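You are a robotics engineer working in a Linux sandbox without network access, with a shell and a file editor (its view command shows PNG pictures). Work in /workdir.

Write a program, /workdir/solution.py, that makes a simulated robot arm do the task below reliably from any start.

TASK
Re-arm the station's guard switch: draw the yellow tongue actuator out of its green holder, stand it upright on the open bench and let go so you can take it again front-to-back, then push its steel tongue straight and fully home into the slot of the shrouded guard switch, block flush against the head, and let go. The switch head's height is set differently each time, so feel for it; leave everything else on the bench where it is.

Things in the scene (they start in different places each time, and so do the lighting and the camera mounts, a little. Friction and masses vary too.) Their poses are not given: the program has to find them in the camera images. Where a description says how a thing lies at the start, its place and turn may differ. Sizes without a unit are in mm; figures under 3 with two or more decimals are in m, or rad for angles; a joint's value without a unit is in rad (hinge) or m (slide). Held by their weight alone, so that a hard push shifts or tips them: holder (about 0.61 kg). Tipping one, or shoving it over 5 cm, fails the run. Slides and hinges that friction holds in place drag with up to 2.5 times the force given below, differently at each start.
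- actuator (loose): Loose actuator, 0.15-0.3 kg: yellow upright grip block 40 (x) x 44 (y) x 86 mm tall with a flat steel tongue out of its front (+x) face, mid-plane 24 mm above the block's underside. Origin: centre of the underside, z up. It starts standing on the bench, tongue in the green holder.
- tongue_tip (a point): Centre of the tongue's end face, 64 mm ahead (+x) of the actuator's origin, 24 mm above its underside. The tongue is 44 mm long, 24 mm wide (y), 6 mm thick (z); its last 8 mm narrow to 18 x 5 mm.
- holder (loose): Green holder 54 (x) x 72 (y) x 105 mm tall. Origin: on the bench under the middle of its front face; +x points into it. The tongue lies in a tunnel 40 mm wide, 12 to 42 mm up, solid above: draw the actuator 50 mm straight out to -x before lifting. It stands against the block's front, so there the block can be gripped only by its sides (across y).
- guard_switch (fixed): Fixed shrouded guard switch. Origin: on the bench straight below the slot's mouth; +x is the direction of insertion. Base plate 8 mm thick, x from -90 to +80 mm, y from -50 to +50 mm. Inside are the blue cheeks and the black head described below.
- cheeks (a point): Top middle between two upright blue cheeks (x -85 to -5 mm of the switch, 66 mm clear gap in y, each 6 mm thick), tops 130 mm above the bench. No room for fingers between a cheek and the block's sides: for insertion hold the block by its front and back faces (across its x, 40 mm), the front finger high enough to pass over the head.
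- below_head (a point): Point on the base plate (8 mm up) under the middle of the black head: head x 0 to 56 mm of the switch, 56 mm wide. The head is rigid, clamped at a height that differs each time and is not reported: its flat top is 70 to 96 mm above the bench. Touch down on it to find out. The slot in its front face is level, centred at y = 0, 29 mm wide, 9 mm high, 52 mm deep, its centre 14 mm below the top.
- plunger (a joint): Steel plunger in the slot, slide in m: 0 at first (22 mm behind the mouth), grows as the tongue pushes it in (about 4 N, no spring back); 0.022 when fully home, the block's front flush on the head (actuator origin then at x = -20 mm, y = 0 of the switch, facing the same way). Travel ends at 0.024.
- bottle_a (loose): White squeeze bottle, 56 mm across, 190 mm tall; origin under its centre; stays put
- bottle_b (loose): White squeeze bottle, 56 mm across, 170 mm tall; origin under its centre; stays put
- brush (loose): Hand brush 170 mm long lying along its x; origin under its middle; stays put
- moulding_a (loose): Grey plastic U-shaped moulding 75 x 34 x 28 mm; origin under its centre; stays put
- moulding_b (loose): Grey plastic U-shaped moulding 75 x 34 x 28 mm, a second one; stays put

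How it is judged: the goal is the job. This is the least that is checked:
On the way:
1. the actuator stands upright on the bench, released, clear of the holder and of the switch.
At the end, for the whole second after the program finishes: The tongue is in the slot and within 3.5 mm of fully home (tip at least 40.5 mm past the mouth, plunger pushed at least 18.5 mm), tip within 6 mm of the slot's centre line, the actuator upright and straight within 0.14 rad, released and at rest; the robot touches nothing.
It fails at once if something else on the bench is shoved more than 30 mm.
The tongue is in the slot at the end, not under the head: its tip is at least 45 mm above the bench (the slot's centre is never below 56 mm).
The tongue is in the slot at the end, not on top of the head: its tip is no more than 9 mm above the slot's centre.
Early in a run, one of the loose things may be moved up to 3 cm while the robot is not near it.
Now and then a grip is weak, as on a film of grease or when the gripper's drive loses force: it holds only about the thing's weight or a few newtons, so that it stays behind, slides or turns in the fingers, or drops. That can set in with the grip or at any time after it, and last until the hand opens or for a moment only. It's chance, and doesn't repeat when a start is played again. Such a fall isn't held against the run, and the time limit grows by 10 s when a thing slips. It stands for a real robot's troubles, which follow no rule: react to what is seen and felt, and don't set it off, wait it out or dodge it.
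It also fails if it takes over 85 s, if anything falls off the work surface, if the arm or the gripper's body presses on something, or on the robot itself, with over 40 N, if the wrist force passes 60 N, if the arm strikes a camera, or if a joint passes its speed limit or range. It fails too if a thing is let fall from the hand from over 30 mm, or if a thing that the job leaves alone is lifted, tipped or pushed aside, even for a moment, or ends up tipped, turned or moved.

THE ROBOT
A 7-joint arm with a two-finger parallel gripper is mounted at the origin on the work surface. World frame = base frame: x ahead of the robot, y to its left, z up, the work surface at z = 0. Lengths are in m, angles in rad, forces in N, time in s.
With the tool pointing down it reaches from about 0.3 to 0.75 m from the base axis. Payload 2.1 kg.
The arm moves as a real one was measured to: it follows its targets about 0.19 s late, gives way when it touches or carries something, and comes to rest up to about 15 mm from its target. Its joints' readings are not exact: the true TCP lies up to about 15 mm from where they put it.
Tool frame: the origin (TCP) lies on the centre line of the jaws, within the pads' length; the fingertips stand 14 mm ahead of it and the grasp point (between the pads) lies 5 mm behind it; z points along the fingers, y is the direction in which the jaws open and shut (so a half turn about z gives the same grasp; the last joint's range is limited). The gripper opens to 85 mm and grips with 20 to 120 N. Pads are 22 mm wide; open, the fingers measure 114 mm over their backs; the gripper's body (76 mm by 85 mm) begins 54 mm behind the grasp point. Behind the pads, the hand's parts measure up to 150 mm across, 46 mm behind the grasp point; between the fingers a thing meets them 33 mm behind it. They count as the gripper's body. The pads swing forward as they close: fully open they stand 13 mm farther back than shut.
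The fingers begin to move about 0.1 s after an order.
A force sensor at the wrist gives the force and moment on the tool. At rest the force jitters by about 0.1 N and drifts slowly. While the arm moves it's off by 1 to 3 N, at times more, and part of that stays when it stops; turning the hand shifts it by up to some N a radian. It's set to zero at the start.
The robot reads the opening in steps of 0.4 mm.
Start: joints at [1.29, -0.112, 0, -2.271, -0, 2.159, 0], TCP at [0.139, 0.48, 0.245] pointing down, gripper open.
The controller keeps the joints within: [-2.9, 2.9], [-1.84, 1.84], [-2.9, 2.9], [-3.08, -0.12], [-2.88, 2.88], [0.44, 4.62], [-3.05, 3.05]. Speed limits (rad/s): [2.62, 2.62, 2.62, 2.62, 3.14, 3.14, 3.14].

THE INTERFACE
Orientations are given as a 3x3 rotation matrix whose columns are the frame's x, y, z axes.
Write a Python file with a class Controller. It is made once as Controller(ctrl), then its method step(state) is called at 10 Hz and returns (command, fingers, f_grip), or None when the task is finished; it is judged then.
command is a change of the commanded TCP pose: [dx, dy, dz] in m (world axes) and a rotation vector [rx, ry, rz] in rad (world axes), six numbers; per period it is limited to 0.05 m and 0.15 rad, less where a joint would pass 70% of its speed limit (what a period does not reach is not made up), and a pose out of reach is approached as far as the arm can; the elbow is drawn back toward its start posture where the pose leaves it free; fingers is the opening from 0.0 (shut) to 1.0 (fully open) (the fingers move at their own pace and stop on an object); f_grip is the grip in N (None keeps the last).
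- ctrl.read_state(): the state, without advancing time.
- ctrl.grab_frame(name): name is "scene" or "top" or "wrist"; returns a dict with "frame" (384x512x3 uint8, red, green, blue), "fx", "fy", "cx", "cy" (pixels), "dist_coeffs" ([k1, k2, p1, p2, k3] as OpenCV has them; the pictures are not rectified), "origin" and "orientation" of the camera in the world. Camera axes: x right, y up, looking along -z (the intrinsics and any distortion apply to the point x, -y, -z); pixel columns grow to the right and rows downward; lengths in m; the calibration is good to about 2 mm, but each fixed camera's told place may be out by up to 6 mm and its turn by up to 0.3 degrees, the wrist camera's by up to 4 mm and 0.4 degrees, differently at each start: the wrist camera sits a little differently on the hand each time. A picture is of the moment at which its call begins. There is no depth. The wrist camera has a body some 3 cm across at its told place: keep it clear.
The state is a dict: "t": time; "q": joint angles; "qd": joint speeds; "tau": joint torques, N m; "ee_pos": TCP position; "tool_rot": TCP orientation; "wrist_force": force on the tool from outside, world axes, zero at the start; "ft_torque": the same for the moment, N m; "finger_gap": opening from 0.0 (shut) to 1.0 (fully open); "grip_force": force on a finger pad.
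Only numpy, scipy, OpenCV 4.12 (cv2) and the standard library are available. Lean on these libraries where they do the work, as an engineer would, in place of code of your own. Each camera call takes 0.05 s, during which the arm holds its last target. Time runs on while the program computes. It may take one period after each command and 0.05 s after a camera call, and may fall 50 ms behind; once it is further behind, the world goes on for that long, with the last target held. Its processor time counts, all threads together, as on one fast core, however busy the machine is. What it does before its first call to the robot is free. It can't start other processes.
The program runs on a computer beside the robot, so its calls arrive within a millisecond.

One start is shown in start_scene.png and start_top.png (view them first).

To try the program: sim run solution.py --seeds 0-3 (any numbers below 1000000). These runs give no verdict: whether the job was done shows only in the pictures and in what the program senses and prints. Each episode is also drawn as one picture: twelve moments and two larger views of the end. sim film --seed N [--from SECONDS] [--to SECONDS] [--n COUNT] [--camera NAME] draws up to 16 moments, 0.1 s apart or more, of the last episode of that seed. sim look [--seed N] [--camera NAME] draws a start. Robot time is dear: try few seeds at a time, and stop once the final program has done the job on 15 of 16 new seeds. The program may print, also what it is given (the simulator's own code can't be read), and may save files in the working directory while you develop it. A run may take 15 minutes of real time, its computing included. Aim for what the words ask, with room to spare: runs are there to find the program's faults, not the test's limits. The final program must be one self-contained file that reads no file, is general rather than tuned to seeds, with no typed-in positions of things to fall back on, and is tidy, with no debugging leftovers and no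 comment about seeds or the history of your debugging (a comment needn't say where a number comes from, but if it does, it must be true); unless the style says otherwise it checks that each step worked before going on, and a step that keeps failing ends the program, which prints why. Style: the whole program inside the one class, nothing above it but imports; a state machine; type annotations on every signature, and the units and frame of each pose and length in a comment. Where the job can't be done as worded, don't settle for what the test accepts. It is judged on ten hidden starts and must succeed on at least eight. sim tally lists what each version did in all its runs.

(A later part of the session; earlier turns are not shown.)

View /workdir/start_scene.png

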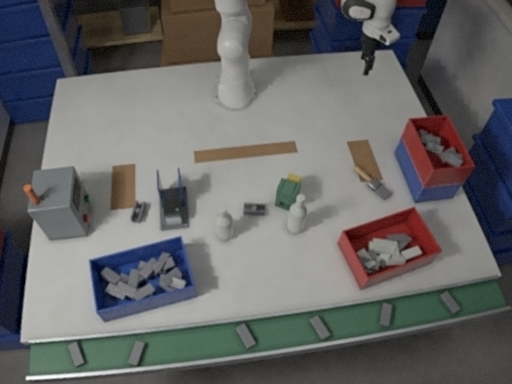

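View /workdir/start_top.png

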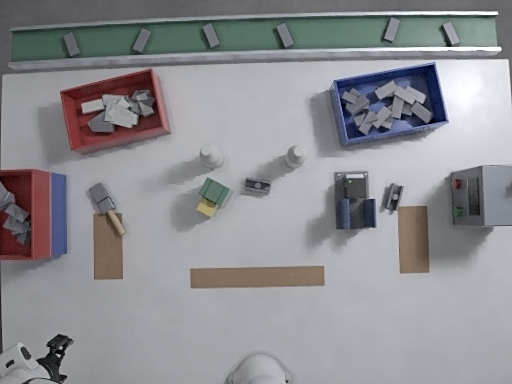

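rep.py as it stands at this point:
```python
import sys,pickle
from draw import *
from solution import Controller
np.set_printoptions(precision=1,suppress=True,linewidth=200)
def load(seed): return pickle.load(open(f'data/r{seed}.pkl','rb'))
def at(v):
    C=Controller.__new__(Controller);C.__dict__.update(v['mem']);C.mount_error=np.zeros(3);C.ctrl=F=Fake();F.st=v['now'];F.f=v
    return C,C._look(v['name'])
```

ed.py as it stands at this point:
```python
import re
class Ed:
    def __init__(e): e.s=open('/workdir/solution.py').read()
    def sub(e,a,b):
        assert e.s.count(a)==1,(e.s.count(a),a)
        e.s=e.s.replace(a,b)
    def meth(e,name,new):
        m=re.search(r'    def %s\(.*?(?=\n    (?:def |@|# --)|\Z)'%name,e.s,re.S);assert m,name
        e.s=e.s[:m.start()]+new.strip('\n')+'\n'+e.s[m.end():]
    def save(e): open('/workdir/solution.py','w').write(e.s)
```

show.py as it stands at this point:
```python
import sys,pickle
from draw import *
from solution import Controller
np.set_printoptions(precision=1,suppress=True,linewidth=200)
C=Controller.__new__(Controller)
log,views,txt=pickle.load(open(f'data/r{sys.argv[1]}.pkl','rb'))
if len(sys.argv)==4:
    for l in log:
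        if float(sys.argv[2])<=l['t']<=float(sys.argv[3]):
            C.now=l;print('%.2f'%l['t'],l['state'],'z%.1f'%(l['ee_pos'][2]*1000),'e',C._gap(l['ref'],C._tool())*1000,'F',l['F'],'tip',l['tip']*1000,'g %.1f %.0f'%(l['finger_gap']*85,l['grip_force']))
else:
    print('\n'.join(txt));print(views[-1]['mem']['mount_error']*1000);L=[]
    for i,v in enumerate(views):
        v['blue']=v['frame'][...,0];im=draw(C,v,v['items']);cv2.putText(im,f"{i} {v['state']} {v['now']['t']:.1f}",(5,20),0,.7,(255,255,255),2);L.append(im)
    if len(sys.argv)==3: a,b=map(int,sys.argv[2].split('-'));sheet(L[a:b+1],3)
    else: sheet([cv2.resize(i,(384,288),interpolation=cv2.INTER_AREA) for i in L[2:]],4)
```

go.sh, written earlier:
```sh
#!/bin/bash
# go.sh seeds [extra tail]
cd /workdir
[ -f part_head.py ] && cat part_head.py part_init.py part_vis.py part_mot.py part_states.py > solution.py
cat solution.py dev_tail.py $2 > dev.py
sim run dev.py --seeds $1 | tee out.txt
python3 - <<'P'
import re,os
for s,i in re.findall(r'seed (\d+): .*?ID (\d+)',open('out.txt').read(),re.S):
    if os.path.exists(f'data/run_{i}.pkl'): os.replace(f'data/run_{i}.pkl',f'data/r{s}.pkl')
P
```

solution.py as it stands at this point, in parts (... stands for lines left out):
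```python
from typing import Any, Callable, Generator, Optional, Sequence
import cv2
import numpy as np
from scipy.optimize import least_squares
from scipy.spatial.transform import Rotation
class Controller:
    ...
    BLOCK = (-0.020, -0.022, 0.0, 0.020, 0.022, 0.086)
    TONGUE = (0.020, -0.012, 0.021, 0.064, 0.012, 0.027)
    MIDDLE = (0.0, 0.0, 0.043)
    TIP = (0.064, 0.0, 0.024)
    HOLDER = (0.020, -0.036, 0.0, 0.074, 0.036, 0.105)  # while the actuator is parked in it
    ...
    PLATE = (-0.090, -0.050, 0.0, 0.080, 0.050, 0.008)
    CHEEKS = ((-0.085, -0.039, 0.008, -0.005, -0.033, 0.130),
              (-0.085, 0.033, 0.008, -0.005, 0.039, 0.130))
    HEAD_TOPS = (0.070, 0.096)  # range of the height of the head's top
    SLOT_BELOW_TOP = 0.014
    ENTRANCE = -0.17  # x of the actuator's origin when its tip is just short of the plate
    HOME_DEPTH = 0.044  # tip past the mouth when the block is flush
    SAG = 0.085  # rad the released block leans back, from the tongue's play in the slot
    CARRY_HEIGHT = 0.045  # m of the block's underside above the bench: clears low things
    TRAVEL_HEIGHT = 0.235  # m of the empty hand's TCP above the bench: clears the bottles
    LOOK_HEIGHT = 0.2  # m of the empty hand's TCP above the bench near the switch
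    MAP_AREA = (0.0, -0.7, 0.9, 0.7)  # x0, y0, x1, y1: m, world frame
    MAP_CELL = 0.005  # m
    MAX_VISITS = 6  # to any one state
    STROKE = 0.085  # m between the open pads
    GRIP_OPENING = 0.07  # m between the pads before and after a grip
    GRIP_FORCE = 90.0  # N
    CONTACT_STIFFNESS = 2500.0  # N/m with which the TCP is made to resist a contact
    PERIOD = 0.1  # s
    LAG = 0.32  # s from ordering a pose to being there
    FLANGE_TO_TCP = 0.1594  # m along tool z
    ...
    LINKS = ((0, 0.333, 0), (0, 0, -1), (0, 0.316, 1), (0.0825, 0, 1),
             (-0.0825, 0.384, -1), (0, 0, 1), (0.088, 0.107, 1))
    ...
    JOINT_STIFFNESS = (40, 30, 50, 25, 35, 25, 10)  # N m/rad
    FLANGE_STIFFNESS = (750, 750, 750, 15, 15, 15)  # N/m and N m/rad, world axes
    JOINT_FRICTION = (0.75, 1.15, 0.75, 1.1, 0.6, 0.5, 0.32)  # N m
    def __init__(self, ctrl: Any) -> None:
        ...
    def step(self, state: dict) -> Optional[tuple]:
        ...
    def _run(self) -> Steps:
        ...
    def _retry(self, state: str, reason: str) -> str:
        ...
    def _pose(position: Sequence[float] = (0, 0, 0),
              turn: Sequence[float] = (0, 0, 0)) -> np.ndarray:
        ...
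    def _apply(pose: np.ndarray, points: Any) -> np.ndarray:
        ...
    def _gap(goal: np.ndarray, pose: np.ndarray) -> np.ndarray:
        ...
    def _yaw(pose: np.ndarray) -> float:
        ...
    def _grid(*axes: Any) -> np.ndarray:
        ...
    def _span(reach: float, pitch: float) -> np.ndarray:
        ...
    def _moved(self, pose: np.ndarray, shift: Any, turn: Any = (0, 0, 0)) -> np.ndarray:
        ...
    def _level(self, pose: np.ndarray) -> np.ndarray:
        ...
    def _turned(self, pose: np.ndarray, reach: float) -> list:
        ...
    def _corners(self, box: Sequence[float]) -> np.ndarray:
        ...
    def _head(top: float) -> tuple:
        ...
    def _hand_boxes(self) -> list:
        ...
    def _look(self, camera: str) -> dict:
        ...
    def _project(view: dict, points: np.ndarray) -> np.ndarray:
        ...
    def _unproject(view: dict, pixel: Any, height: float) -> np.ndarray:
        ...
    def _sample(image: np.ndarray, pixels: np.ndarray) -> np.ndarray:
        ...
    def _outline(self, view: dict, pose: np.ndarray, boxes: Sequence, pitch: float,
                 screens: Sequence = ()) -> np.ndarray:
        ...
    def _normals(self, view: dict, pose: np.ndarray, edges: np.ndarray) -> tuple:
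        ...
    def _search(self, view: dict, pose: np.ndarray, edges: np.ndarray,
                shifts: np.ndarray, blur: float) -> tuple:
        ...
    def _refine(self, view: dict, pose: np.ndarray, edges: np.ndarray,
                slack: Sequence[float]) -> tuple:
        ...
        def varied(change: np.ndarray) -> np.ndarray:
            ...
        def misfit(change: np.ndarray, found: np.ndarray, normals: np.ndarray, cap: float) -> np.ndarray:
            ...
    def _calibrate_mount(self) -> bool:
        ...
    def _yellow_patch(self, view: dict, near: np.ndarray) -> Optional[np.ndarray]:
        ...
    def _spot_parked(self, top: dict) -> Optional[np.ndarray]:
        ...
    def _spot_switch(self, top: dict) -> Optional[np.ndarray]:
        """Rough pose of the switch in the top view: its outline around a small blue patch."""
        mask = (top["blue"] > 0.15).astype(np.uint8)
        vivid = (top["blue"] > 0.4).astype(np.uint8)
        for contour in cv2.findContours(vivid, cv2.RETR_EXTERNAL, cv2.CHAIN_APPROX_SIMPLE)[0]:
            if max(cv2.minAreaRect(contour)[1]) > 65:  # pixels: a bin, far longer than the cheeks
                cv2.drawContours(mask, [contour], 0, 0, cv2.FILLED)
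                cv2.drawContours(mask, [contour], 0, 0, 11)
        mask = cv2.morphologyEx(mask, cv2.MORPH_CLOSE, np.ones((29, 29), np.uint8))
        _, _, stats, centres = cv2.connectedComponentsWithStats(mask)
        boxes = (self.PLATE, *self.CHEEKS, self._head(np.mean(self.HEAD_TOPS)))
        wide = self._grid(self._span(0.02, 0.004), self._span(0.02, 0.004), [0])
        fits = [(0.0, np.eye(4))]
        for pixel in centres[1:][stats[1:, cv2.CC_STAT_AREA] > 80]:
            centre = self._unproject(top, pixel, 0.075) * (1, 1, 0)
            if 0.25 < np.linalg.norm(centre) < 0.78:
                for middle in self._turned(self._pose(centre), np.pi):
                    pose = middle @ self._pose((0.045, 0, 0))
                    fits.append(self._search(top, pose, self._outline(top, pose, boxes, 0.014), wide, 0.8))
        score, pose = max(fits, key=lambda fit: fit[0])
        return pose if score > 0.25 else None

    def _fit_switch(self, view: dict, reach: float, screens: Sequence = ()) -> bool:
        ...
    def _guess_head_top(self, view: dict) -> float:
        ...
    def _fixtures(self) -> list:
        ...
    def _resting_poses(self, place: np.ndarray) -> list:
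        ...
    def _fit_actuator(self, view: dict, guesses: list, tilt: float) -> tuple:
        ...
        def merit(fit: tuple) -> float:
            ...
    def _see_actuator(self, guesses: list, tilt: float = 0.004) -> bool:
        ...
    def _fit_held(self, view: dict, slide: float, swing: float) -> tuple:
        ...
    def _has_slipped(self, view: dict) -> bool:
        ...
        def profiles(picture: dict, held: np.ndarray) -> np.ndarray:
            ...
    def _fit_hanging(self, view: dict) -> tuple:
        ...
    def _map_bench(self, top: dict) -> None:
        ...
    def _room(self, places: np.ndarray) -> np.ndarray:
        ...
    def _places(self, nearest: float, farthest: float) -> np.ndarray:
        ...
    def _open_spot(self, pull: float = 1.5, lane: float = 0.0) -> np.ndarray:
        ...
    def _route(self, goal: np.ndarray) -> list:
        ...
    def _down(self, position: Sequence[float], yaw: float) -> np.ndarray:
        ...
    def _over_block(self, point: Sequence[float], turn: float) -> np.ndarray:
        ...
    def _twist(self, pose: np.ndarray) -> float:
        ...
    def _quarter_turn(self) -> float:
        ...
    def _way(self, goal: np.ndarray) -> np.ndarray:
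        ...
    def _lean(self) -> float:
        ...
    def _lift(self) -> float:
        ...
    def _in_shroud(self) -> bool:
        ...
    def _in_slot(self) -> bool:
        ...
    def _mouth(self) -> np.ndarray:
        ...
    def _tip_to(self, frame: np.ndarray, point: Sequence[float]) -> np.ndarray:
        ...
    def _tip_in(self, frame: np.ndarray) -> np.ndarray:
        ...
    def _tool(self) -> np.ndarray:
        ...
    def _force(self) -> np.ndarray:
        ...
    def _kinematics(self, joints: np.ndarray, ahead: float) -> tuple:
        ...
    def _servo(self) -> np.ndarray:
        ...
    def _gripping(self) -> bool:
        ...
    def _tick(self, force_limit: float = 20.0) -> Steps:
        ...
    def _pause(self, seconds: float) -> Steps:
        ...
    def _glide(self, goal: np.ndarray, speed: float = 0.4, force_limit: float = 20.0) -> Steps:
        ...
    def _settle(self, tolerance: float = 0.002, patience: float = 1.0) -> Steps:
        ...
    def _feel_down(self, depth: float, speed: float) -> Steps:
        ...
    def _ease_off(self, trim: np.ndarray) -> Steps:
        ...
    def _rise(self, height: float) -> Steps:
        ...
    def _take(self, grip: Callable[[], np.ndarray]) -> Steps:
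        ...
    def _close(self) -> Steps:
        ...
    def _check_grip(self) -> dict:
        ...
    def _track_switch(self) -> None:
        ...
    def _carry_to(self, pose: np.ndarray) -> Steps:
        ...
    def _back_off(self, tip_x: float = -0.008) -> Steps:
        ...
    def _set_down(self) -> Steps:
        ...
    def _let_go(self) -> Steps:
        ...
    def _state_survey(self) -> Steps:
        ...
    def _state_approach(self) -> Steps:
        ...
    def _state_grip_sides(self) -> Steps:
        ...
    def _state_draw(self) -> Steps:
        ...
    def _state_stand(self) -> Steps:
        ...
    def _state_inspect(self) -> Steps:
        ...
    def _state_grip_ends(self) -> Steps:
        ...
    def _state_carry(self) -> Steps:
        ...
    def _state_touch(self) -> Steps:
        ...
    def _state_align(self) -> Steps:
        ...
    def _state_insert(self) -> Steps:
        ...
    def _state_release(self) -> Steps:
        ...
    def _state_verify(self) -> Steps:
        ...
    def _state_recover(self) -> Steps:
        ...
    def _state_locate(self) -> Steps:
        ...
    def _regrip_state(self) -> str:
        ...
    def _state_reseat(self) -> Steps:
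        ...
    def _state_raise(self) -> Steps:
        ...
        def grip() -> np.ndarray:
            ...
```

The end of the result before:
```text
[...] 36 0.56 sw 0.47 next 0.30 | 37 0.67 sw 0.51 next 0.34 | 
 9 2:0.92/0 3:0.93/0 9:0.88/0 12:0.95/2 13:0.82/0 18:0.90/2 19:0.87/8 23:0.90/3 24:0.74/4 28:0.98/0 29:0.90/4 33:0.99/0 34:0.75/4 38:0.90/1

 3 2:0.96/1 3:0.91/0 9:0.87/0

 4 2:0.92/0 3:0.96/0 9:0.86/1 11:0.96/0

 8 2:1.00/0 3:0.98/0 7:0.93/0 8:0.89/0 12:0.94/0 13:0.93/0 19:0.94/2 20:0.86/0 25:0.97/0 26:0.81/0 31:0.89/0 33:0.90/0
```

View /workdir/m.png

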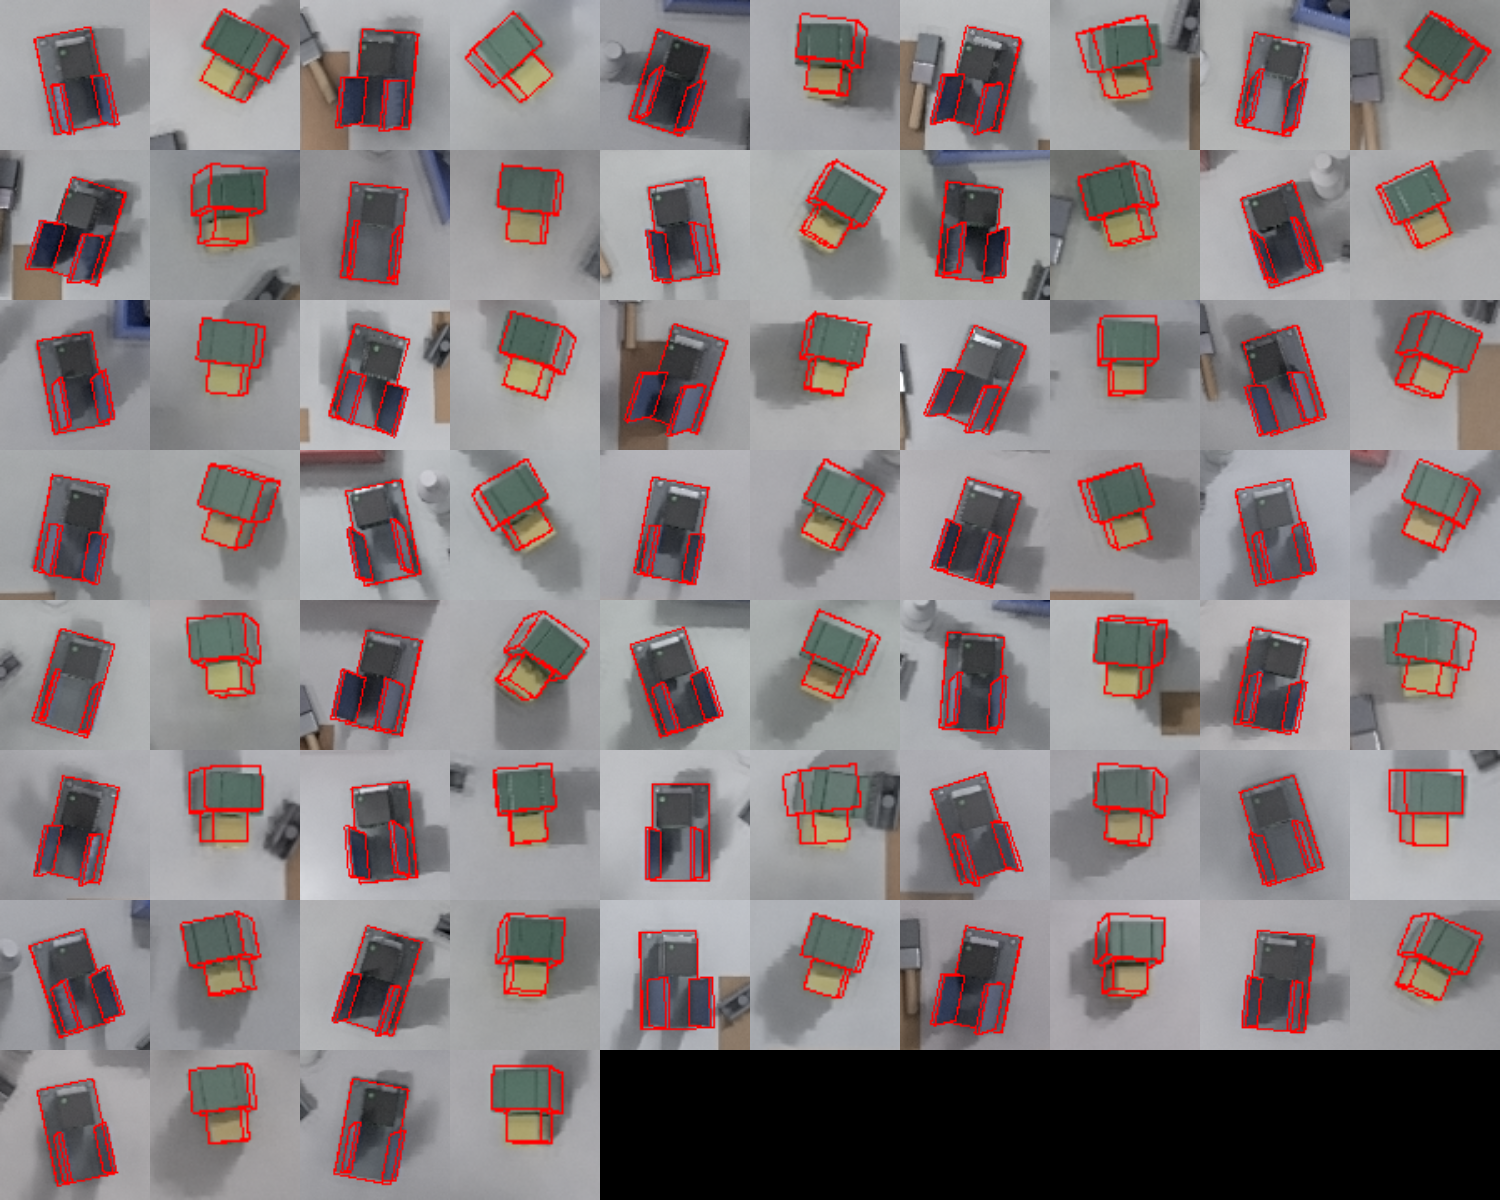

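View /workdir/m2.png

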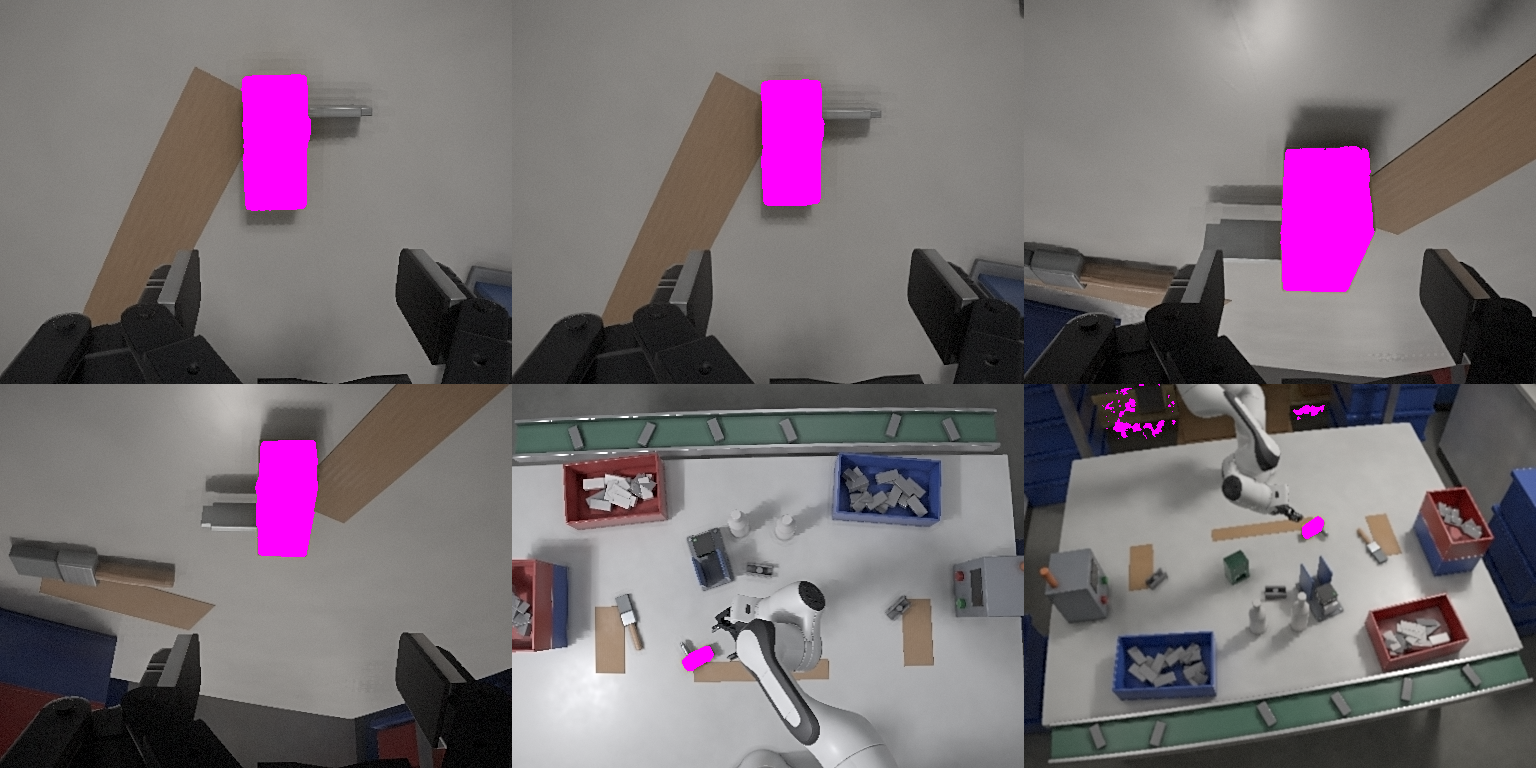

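```bash
cd /workdir; python3 - <<'E'
from rep import *
D=pickle.load(open('data/s0.pkl','rb'));L=[]
for i in(35,28,20):
    F=Fake();F.st=D['st'];F.f=dict(D['top'],frame=cv2.imread(open('looks.txt').read().split()[i-14])[...,::-1].copy());C=Controller(F);t=C._look('top')
    L+=[t['frame'][...,::-1],cv2.applyColorMap(np.clip(t['blue']*600,0,255).astype(np.uint8),cv2.COLORMAP_JET),(np.dstack([t['blue']>.15,t['blue']>.4,t['blue']>.1])*255).astype(np.uint8)]
sheet(L,3)
E
```

View /workdir/m.png

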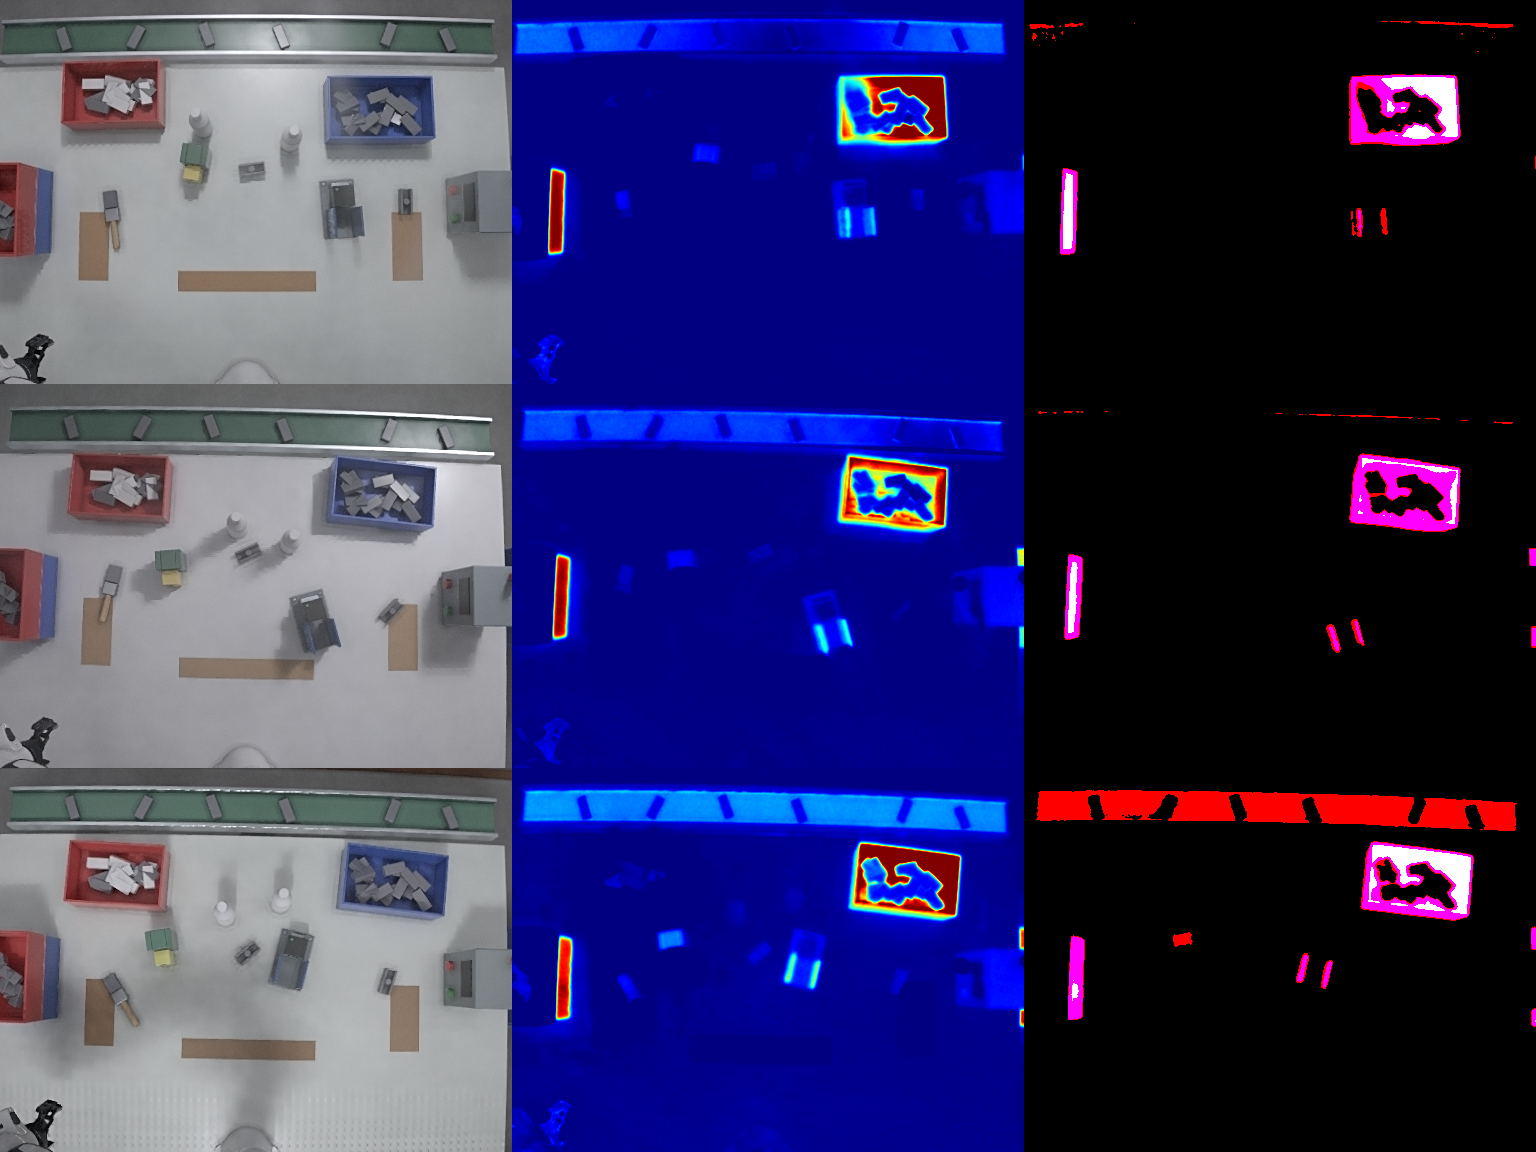

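```bash
cd /workdir; python3 - <<'E'
from ed import *
e=Ed()
e.meth('_spot_switch','''
    def _spot_switch(self, top: dict) -> Optional[np.ndarray]:
        """Rough pose of the switch in the top view: its outline around one of the bluest places."""
        blue = np.clip(top["blue"] - 0.03, 0, 0.12) * (top["green"] < 0)
        vivid = (top["blue"] > 0.2).astype(np.uint8)
        for contour in cv2.findContours(vivid, cv2.RETR_EXTERNAL, cv2.CHAIN_APPROX_SIMPLE)[0]:
            if max(cv2.minAreaRect(contour)[1]) > 70:  # pixels: a bin, far longer than the cheeks
                cv2.drawContours(blue, [contour], 0, 0, cv2.FILLED)
                cv2.drawContours(blue, [contour], 0, 0, 11)
        blue = cv2.GaussianBlur(blue, (0, 0), 15)
        peaks = np.argwhere((blue == cv2.dilate(blue, np.ones((15, 15)))) & (blue > 1e-3))
        peaks = sorted(peaks, key=lambda peak: -blue[tuple(peak)])
        centres = [self._unproject(top, peak[::-1], 0.07) * (1, 1, 0) for peak in peaks]
        boxes = (self.PLATE, *self.CHEEKS, self._head(self.head_top))
        shifts = self._grid(self._span(0.028, 0.004), self._span(0.028, 0.004), [0])
        fits = [(0.0, np.eye(4))]
        for centre in [centre for centre in centres if 0.25 < np.linalg.norm(centre) < 0.78][:3]:
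            for middle in self._turned(self._pose(centre), np.pi):
                pose = middle @ self._pose((0.045, 0, 0))
                fits.append(self._search(top, pose, self._outline(top, pose, boxes, 0.014), shifts, 0.8))
        score, pose = max(fits, key=lambda fit: fit[0])
        return pose if score > 0.22 else None
''')
e.save()
E
for s in $(seq 44 65); do sim look --seed $s --camera top; done | awk '{print $2}' >> looks.txt
cat > rep4.py <<'E'
from rep import *
import time
L=[]
D=[pickle.load(open(f'data/s{i}.pkl','rb')) for i in range(14)]
T=[d['top'] for d in D]+[dict(D[0]['top'],frame=cv2.imread(p.strip())[...,::-1].copy()) for p in open('looks.txt')]
for i,t in enumerate(T):
    F=Fake();F.st=D[0]['st'];F.f=t;C=Controller(F);sc=[];o=C._search
    def sp(*a): r=o(*a);sc.append((*r,np.abs(r[1]-a[1]).max()));return r
    C._search=sp;t0=time.process_time()
    top=C._look('top');a=C._spot_parked(top);s=C._spot_switch(top);C._map_bench(top)
    if a is None or s is None: print(i,'FAIL',a is None,s is None);continue
    far=[x[0] for x in sc if np.linalg.norm(C._gap(x[1],s)*[1,1,1,.1,.1,.1])>.05];b=max(sc,key=lambda x:x[0])
    print(i,'%.2f/%.2f/%dmm'%(b[0],max(far),b[2]*1000),end=' | ')
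    im=draw(C,top,[(s,(C.PLATE,*C.CHEEKS)),(a,(C.BLOCK,C.HOLDER))],1);C.switch=s
    C.ref=a@C._pose((-.066,0,0));pts=[C.ref];spt=C._pose((*C._open_spot(),0));pts+=C._route(spt);C.ref=spt;pts+=C._route(C.switch@C._pose((-.17,0,0)))
    cv2.polylines(im,[C._project(top,np.array(pts)[:,:3,3]).astype(np.int32)],False,(0,255,0),2);cv2.circle(im,tuple(C._project(top,spt[:3,3]).astype(int)),6,(255,0,0),-1)
    L.append(cv2.resize(im[105:335,70:430],None,fx=.72,fy=.72,interpolation=cv2.INTER_AREA))
sheet(L,6)
E
python3 rep4.py
```

View /workdir/m.png

```text
0 0.44/0.27/4mm | 1 0.57/0.41/8mm | 2 0.52/0.25/4mm | 3 0.54/0.32/0mm | 4 0.49/0.27/4mm | 5 0.57/0.40/8mm | 6 0.43/0.27/8mm | 7 0.50/0.34/4mm | 8 0.57/0.33/8mm | 9 0.55/0.33/4mm | 10 0.49/0.33/4mm | 11 0.52/0.38/8mm | 12 0.57/0.36/8mm | 13 0.47/0.32/4mm | 14 0.52/0.38/8mm | 15 0.48/0.31/4mm | 16 0.52/0.33/4mm | 17 0.51/0.49/28mm | 18 0.52/0.39/4mm | 19 0.44/0.28/4mm | 20 0.40/0.23/0mm | 21 0.49/0.40/4mm | 22 0.56/0.38/0mm | 23 0.43/0.24/4mm | 24 0.53/0.39/4mm | 25 0.46/0.23/8mm | 26 0.55/0.36/0mm | 27 0.53/0.37/4mm | 28 0.38/0.20/8mm | 29 0.45/0.30/4mm | 30 0.53/0.38/4mm | 31 0.54/0.32/8mm | 32 0.58/0.39/4mm | 33 0.54/0.33/4mm | 34 0.48/0.34/0mm | 35 0.47/0.34/8mm | 36 0.46/0.30/4mm | 37 0.50/0.33/8mm | 38 0.54/0.34/8mm | 39 0.51/0.35/4mm | 40 0.51/0.31/4mm | 41 0.46/0.28/4mm | 42 0.48/0.32/8mm | 43 0.45/0.32/4mm | 44 0.58/0.38/4mm | 45 0.53/0.39/8mm | 46 0.46/0.33/4mm | 47 0.55/0.43/4mm | 48 0.52/0.37/4mm | 49 0.60/0.42/4mm | 50 0.58/0.43/4mm | 51 0.56/0.38/4mm | 52 0.37/0.24/0mm | 53 0.49/0.33/0mm | 54 0.49/0.29/4mm | 55 0.50/0.34/4mm | 56 0.49/0.32/4mm | 57 0.45/0.31/4mm | 58 0.52/0.33/0mm | 59 0.52/0.28/4mm |
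```

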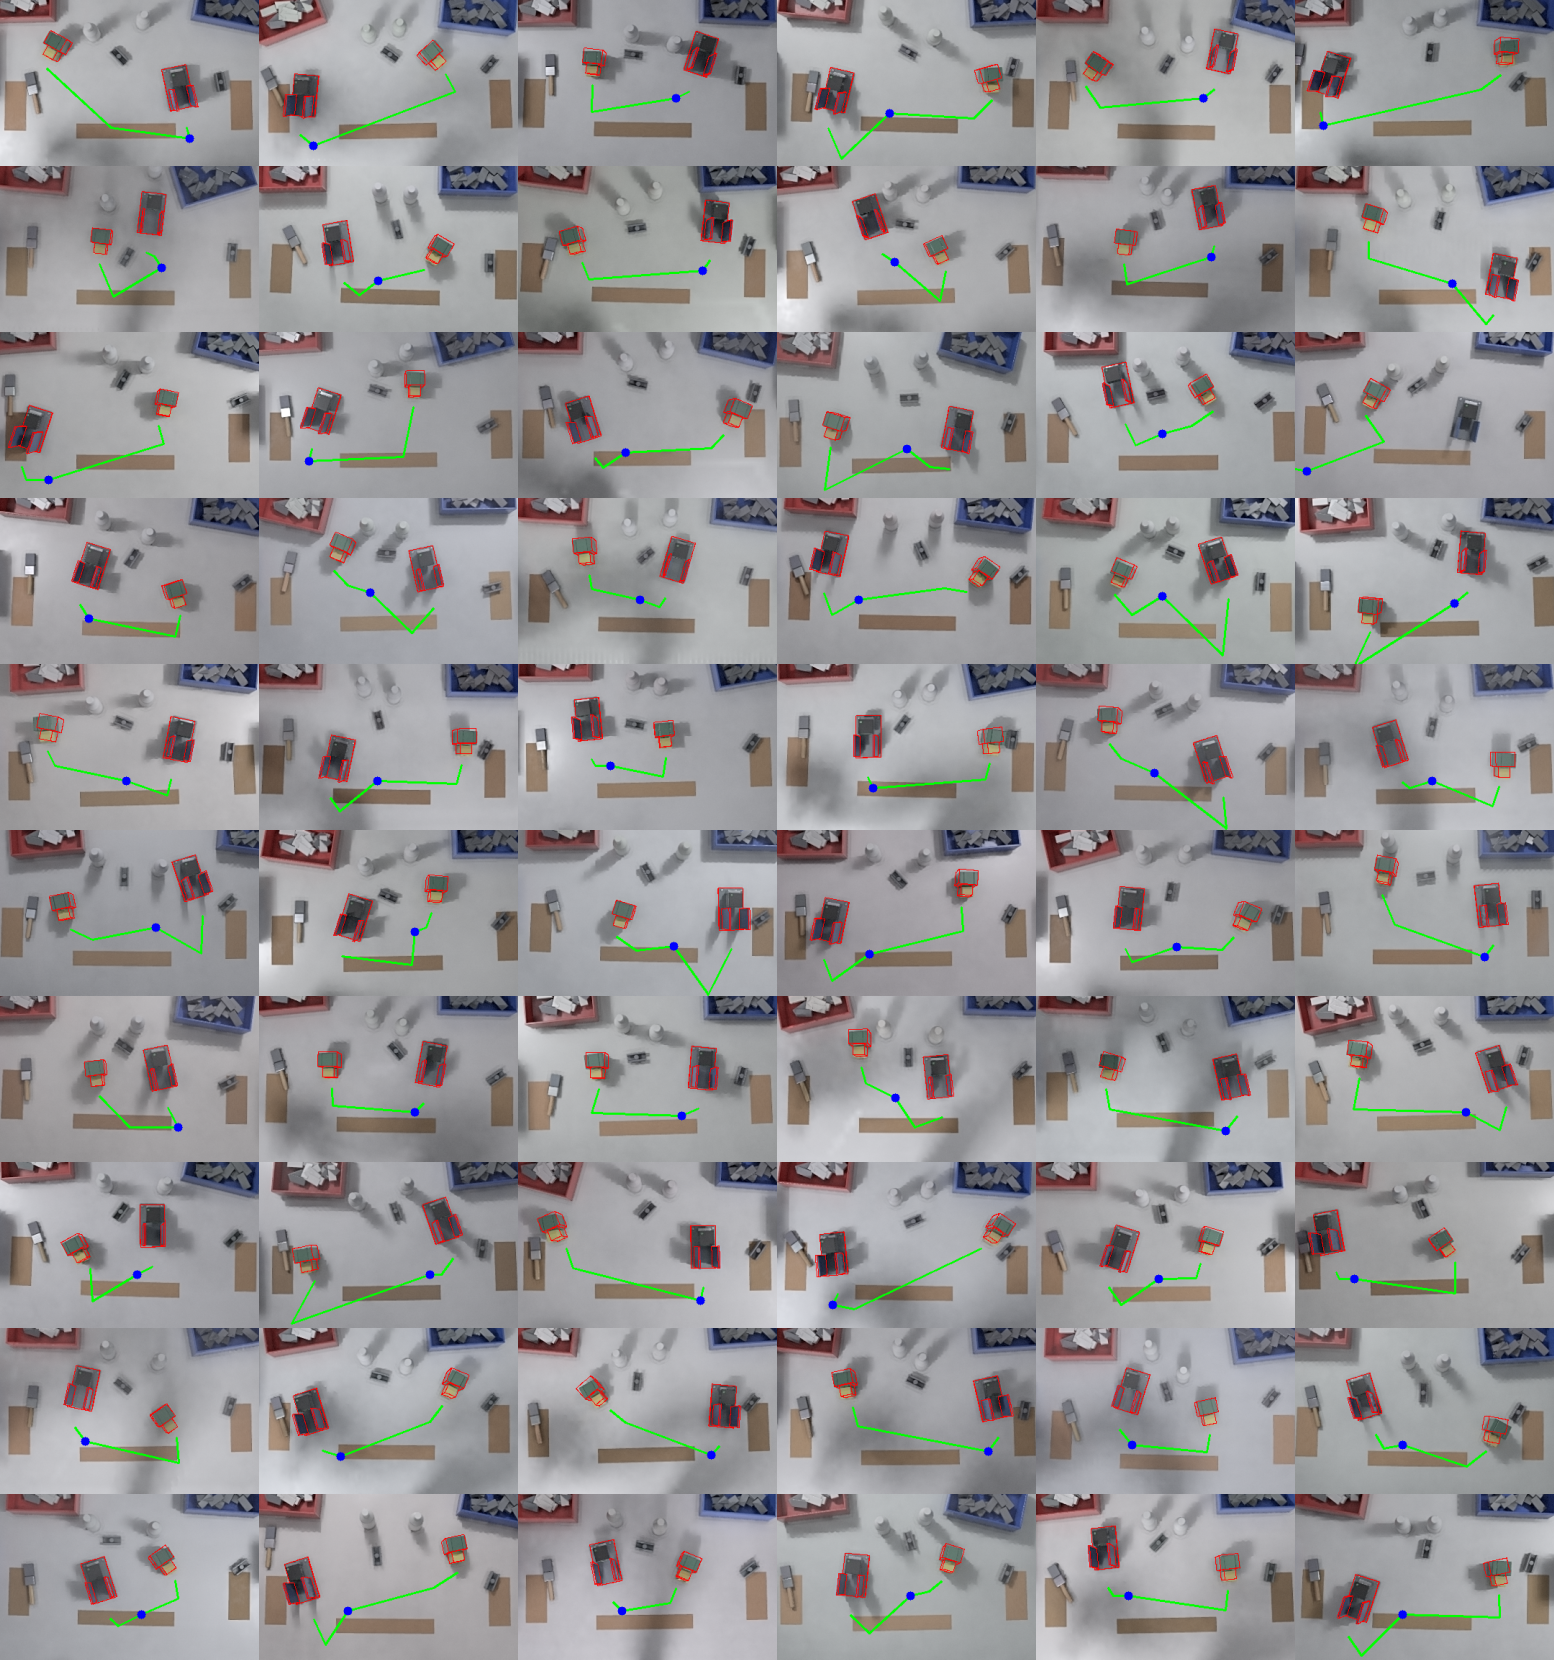

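```bash
cd /workdir; python3 - <<'E'
from ed import *
e=Ed()
a=e.s.index("        peaks = sorted(peaks");b=e.s.index("        score, pose = max(fits, key=lambda fit: fit[0])\n        return pose if")
e.s=e.s[:a]+'''        spots = [(blue[tuple(peak)], self._unproject(top, peak[::-1], 0.07) * (1, 1, 0)) for peak in peaks]
        spots = sorted((spot for spot in spots if 0.25 < np.linalg.norm(spot[1]) < 0.78), key=lambda spot: -spot[0])
        boxes = (self.PLATE, *self.CHEEKS, self._head(self.head_top))
        shifts = self._grid(self._span(0.02, 0.004), self._span(0.02, 0.004), [0])
        fits = [(0.0, np.eye(4))]
        for strength, centre in spots[:3]:
            for middle in self._turned(self._pose(centre), np.pi):
                pose = middle @ self._pose((0.045, 0, 0))
                score, pose = self._search(top, pose, self._outline(top, pose, boxes, 0.014), shifts, 0.8)
                fits.append((score * (strength / spots[0][0]) ** 0.3, pose))
'''+e.s[b:]
e.sub("> 70:  # pixels","> 65:  # pixels")
e.save()
E
python3 - <<'E'
from rep import *
D=[pickle.load(open(f'data/s{i}.pkl','rb')) for i in range(14)]
T=[d['top'] for d in D]+[dict(D[0]['top'],frame=cv2.imread(p.strip())[...,::-1].copy()) for p in open('looks.txt')]
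src=open('solution.py').read().replace("        return pose if score > 0.22","        self.dbg=(spots,fits)\n        return pose if score > 0.22");g={};exec(src,g)
for i,t in enumerate(T):
    F=Fake();F.st=D[0]['st'];F.f=t;C=g['Controller'](F);s=C._spot_switch(C._look('top'));sp,f=C.dbg
    oth=[x[0] for x in f if np.linalg.norm((x[1]-s)[:3,3])>.13]
    print(i,'%.2f/%.2f'%(max(x[0] for x in f),max(oth)),int(np.linalg.norm(sp[0][1]-s[:3,3])*1000),end=' | ')
E
cat > short.py <<'E'

_Dev=Controller
class Controller(_Dev):
    def _state_release(s):
        if s.visits['release']==1: yield from s._back_off(.038)
        return (yield from super()._state_release())
E
t(){ (cat topple.py; echo "WHEN='$2';AX=$3") > tt.py; ./go.sh $1 tt.py; }; echo; t 9 carry "(.65,0,0)"; ./go.sh 10 short.py;  python3 show.py 9 | grep ==|tr '\n' ' '; python3 show.py 10 | tail -22
```

```text
0 0.44/0.12 40 | 1 0.57/0.14 40 | 2 0.52/0.12 41 | 3 0.54/0.07 45 | 4 0.49/0.08 41 | 5 0.57/0.08 35 | 6 0.43/0.09 37 | 7 0.50/0.08 40 | 8 0.57/0.09 37 | 9 0.55/0.05 40 | 10 0.49/0.07 41 | 11 0.52/0.10 38 | 12 0.57/0.07 39 | 13 0.47/0.06 41 | 14 0.52/0.10 39 | 15 0.48/0.13 41 | 16 0.52/0.12 40 | 17 0.49/0.19 41 | 18 0.52/0.07 43 | 19 0.44/0.00 41 | 20 0.40/0.08 45 | 21 0.49/0.07 41 | 22 0.56/0.11 45 | 23 0.43/0.09 40 | 24 0.53/0.14 41 | 25 0.46/0.09 37 | 26 0.55/0.13 45 | 27 0.53/0.07 41 | 28 0.38/0.09 43 | 29 0.45/0.00 40 | 30 0.53/0.15 43 | 31 0.54/0.08 37 | 32 0.58/0.06 45 | 33 0.54/0.10 40 | 34 0.48/0.05 45 | 35 0.47/0.09 40 | 36 0.46/0.04 40 | 37 0.50/0.07 37 | 38 0.54/0.19 37 | 39 0.51/0.11 40 | 40 0.51/0.09 40 | 41 0.46/0.07 41 | 42 0.48/0.06 37 | 43 0.45/0.07 41 | 44 0.58/0.08 40 | 45 0.53/0.10 38 | 46 0.46/0.17 42 | 47 0.55/0.11 41 | 48 0.52/0.08 42 | 49 0.60/0.08 42 | 50 0.58/0.08 41 | 51 0.56/0.10 40 | 52 0.37/0.08 45 | 53 0.49/0.16 45 | 54 0.49/0.04 43 | 55 0.50/0.14 41 | 56 0.49/0.09 41 | 57 0.45/0.16 45 | 58 0.52/0.14 45 | 59 0.52/0.10 41 | 
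seed 9: ran (84.32 s, 2.17 s of it while the program computed)
  peaks (forces smoothed over 0.04 s; joint_speed as a share of its limit): {'wrist_N': 20.0, 'joint_speed': 0.52}
  printed:
    ID 31056
    27.3 s: TEST topple during 'carry'; going to 'recover'.
    Done: the tip is seen 41.7 mm past the mouth.
    FINAL [ 41.7  -1.4  -0.6   0.3 -85.   -5.4]
    WEAK []
seed 9 drawn, picture: /workdir/pics/film_33_9.png
1 run
seed 10: ran (69.1 s, 0.65 s of it while the program computed)
  peaks (forces smoothed over 0.04 s; joint_speed as a share of its limit): {'wrist_N': 24.24, 'joint_speed': 0.42}
  printed:
    ID 95464
    43.2 s: the tip is seen only 39.0 mm past the mouth; going to 'reseat'.
    FINAL [ 39.    0.5   1.2   0.3 -85.   -6.4]
    50.1 s: the tongue stuck 41 mm past the mouth; going to 'touch'.
    51.5 s: the actuator slipped in the fingers during 'touch'; going to 'recover'.
    Done: the tip is seen 41.7 mm past the mouth.
    FINAL [ 41.7  -2.3   3.4   0.5 -85.  -10.5]
    WEAK []
seed 10 drawn, picture: /workdir/pics/film_34_10.png
1 run
0.0 == survey 0.1 == approach 3.5 == grip_sides 6.6 == draw 8.3 == stand 15.4 == inspect 18.5 == grip_ends 23.0 == carry 27.3 == recover 28.8 == locate 31.2 == raise 43.3 == raise 56.5 == locate 59.5 == grip_ends 64.4 == carry 67.4 == touch 72.1 == align 75.5 == insert 79.8 == release 82.8 == verify 43.2 hang 0.96
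43.2 == reseat
43.9 act 19 0.91 [ 631.9 -197.4   56.1  -23.6 -102.3  179.3] d [  0.7  -2.4  -1.7 -16.3  -6.4   0. ]
45.8 held 20 0.68 [ 2.1 -0.  68.7] [-0.2 -0.  -1.3  0.   0.4  0. ]
45.8 == insert
50.1 == touch
51.5 == recover
51.8 held 22 0.62 [ 0.5 -0.  69. ] [ -1.6  -0.    0.3  -0.  -12.9   0. ]
51.8 == carry
51.8 == touch
52.4 sw 23 True 0.96 [ 654.2 -195.9   77.1  -15.2  -10.5  179.8] 94.76 [-50.6   5.   34.4]
54.5 sw 24 True 0.98 [ 654.3 -192.4   75.2  -13.6   -9.2  182.4] 94.76 [14.3 -4.1 33.4]
56.5 head_top 92.95
56.5 == align
59.1 sw 26 True 0.99 [ 653.8 -193.4   77.   -16.8  -10.8  183.2] 92.95 [-11.4   1.5  -0.1]
60.0 sw 27 True 0.96 [ 653.8 -192.9   77.5  -17.3  -16.7  186. ] 92.95 [-4.3 -0.7 -0.3]
60.0 == insert
64.6 == release
67.6 == verify
67.7 sw 28 True 0.99 [ 653.4 -191.2   76.   -15.9  -12.3  185.3] 92.95 
67.7 hang 0.94
[-3.7 -3.2 -0.5]
```

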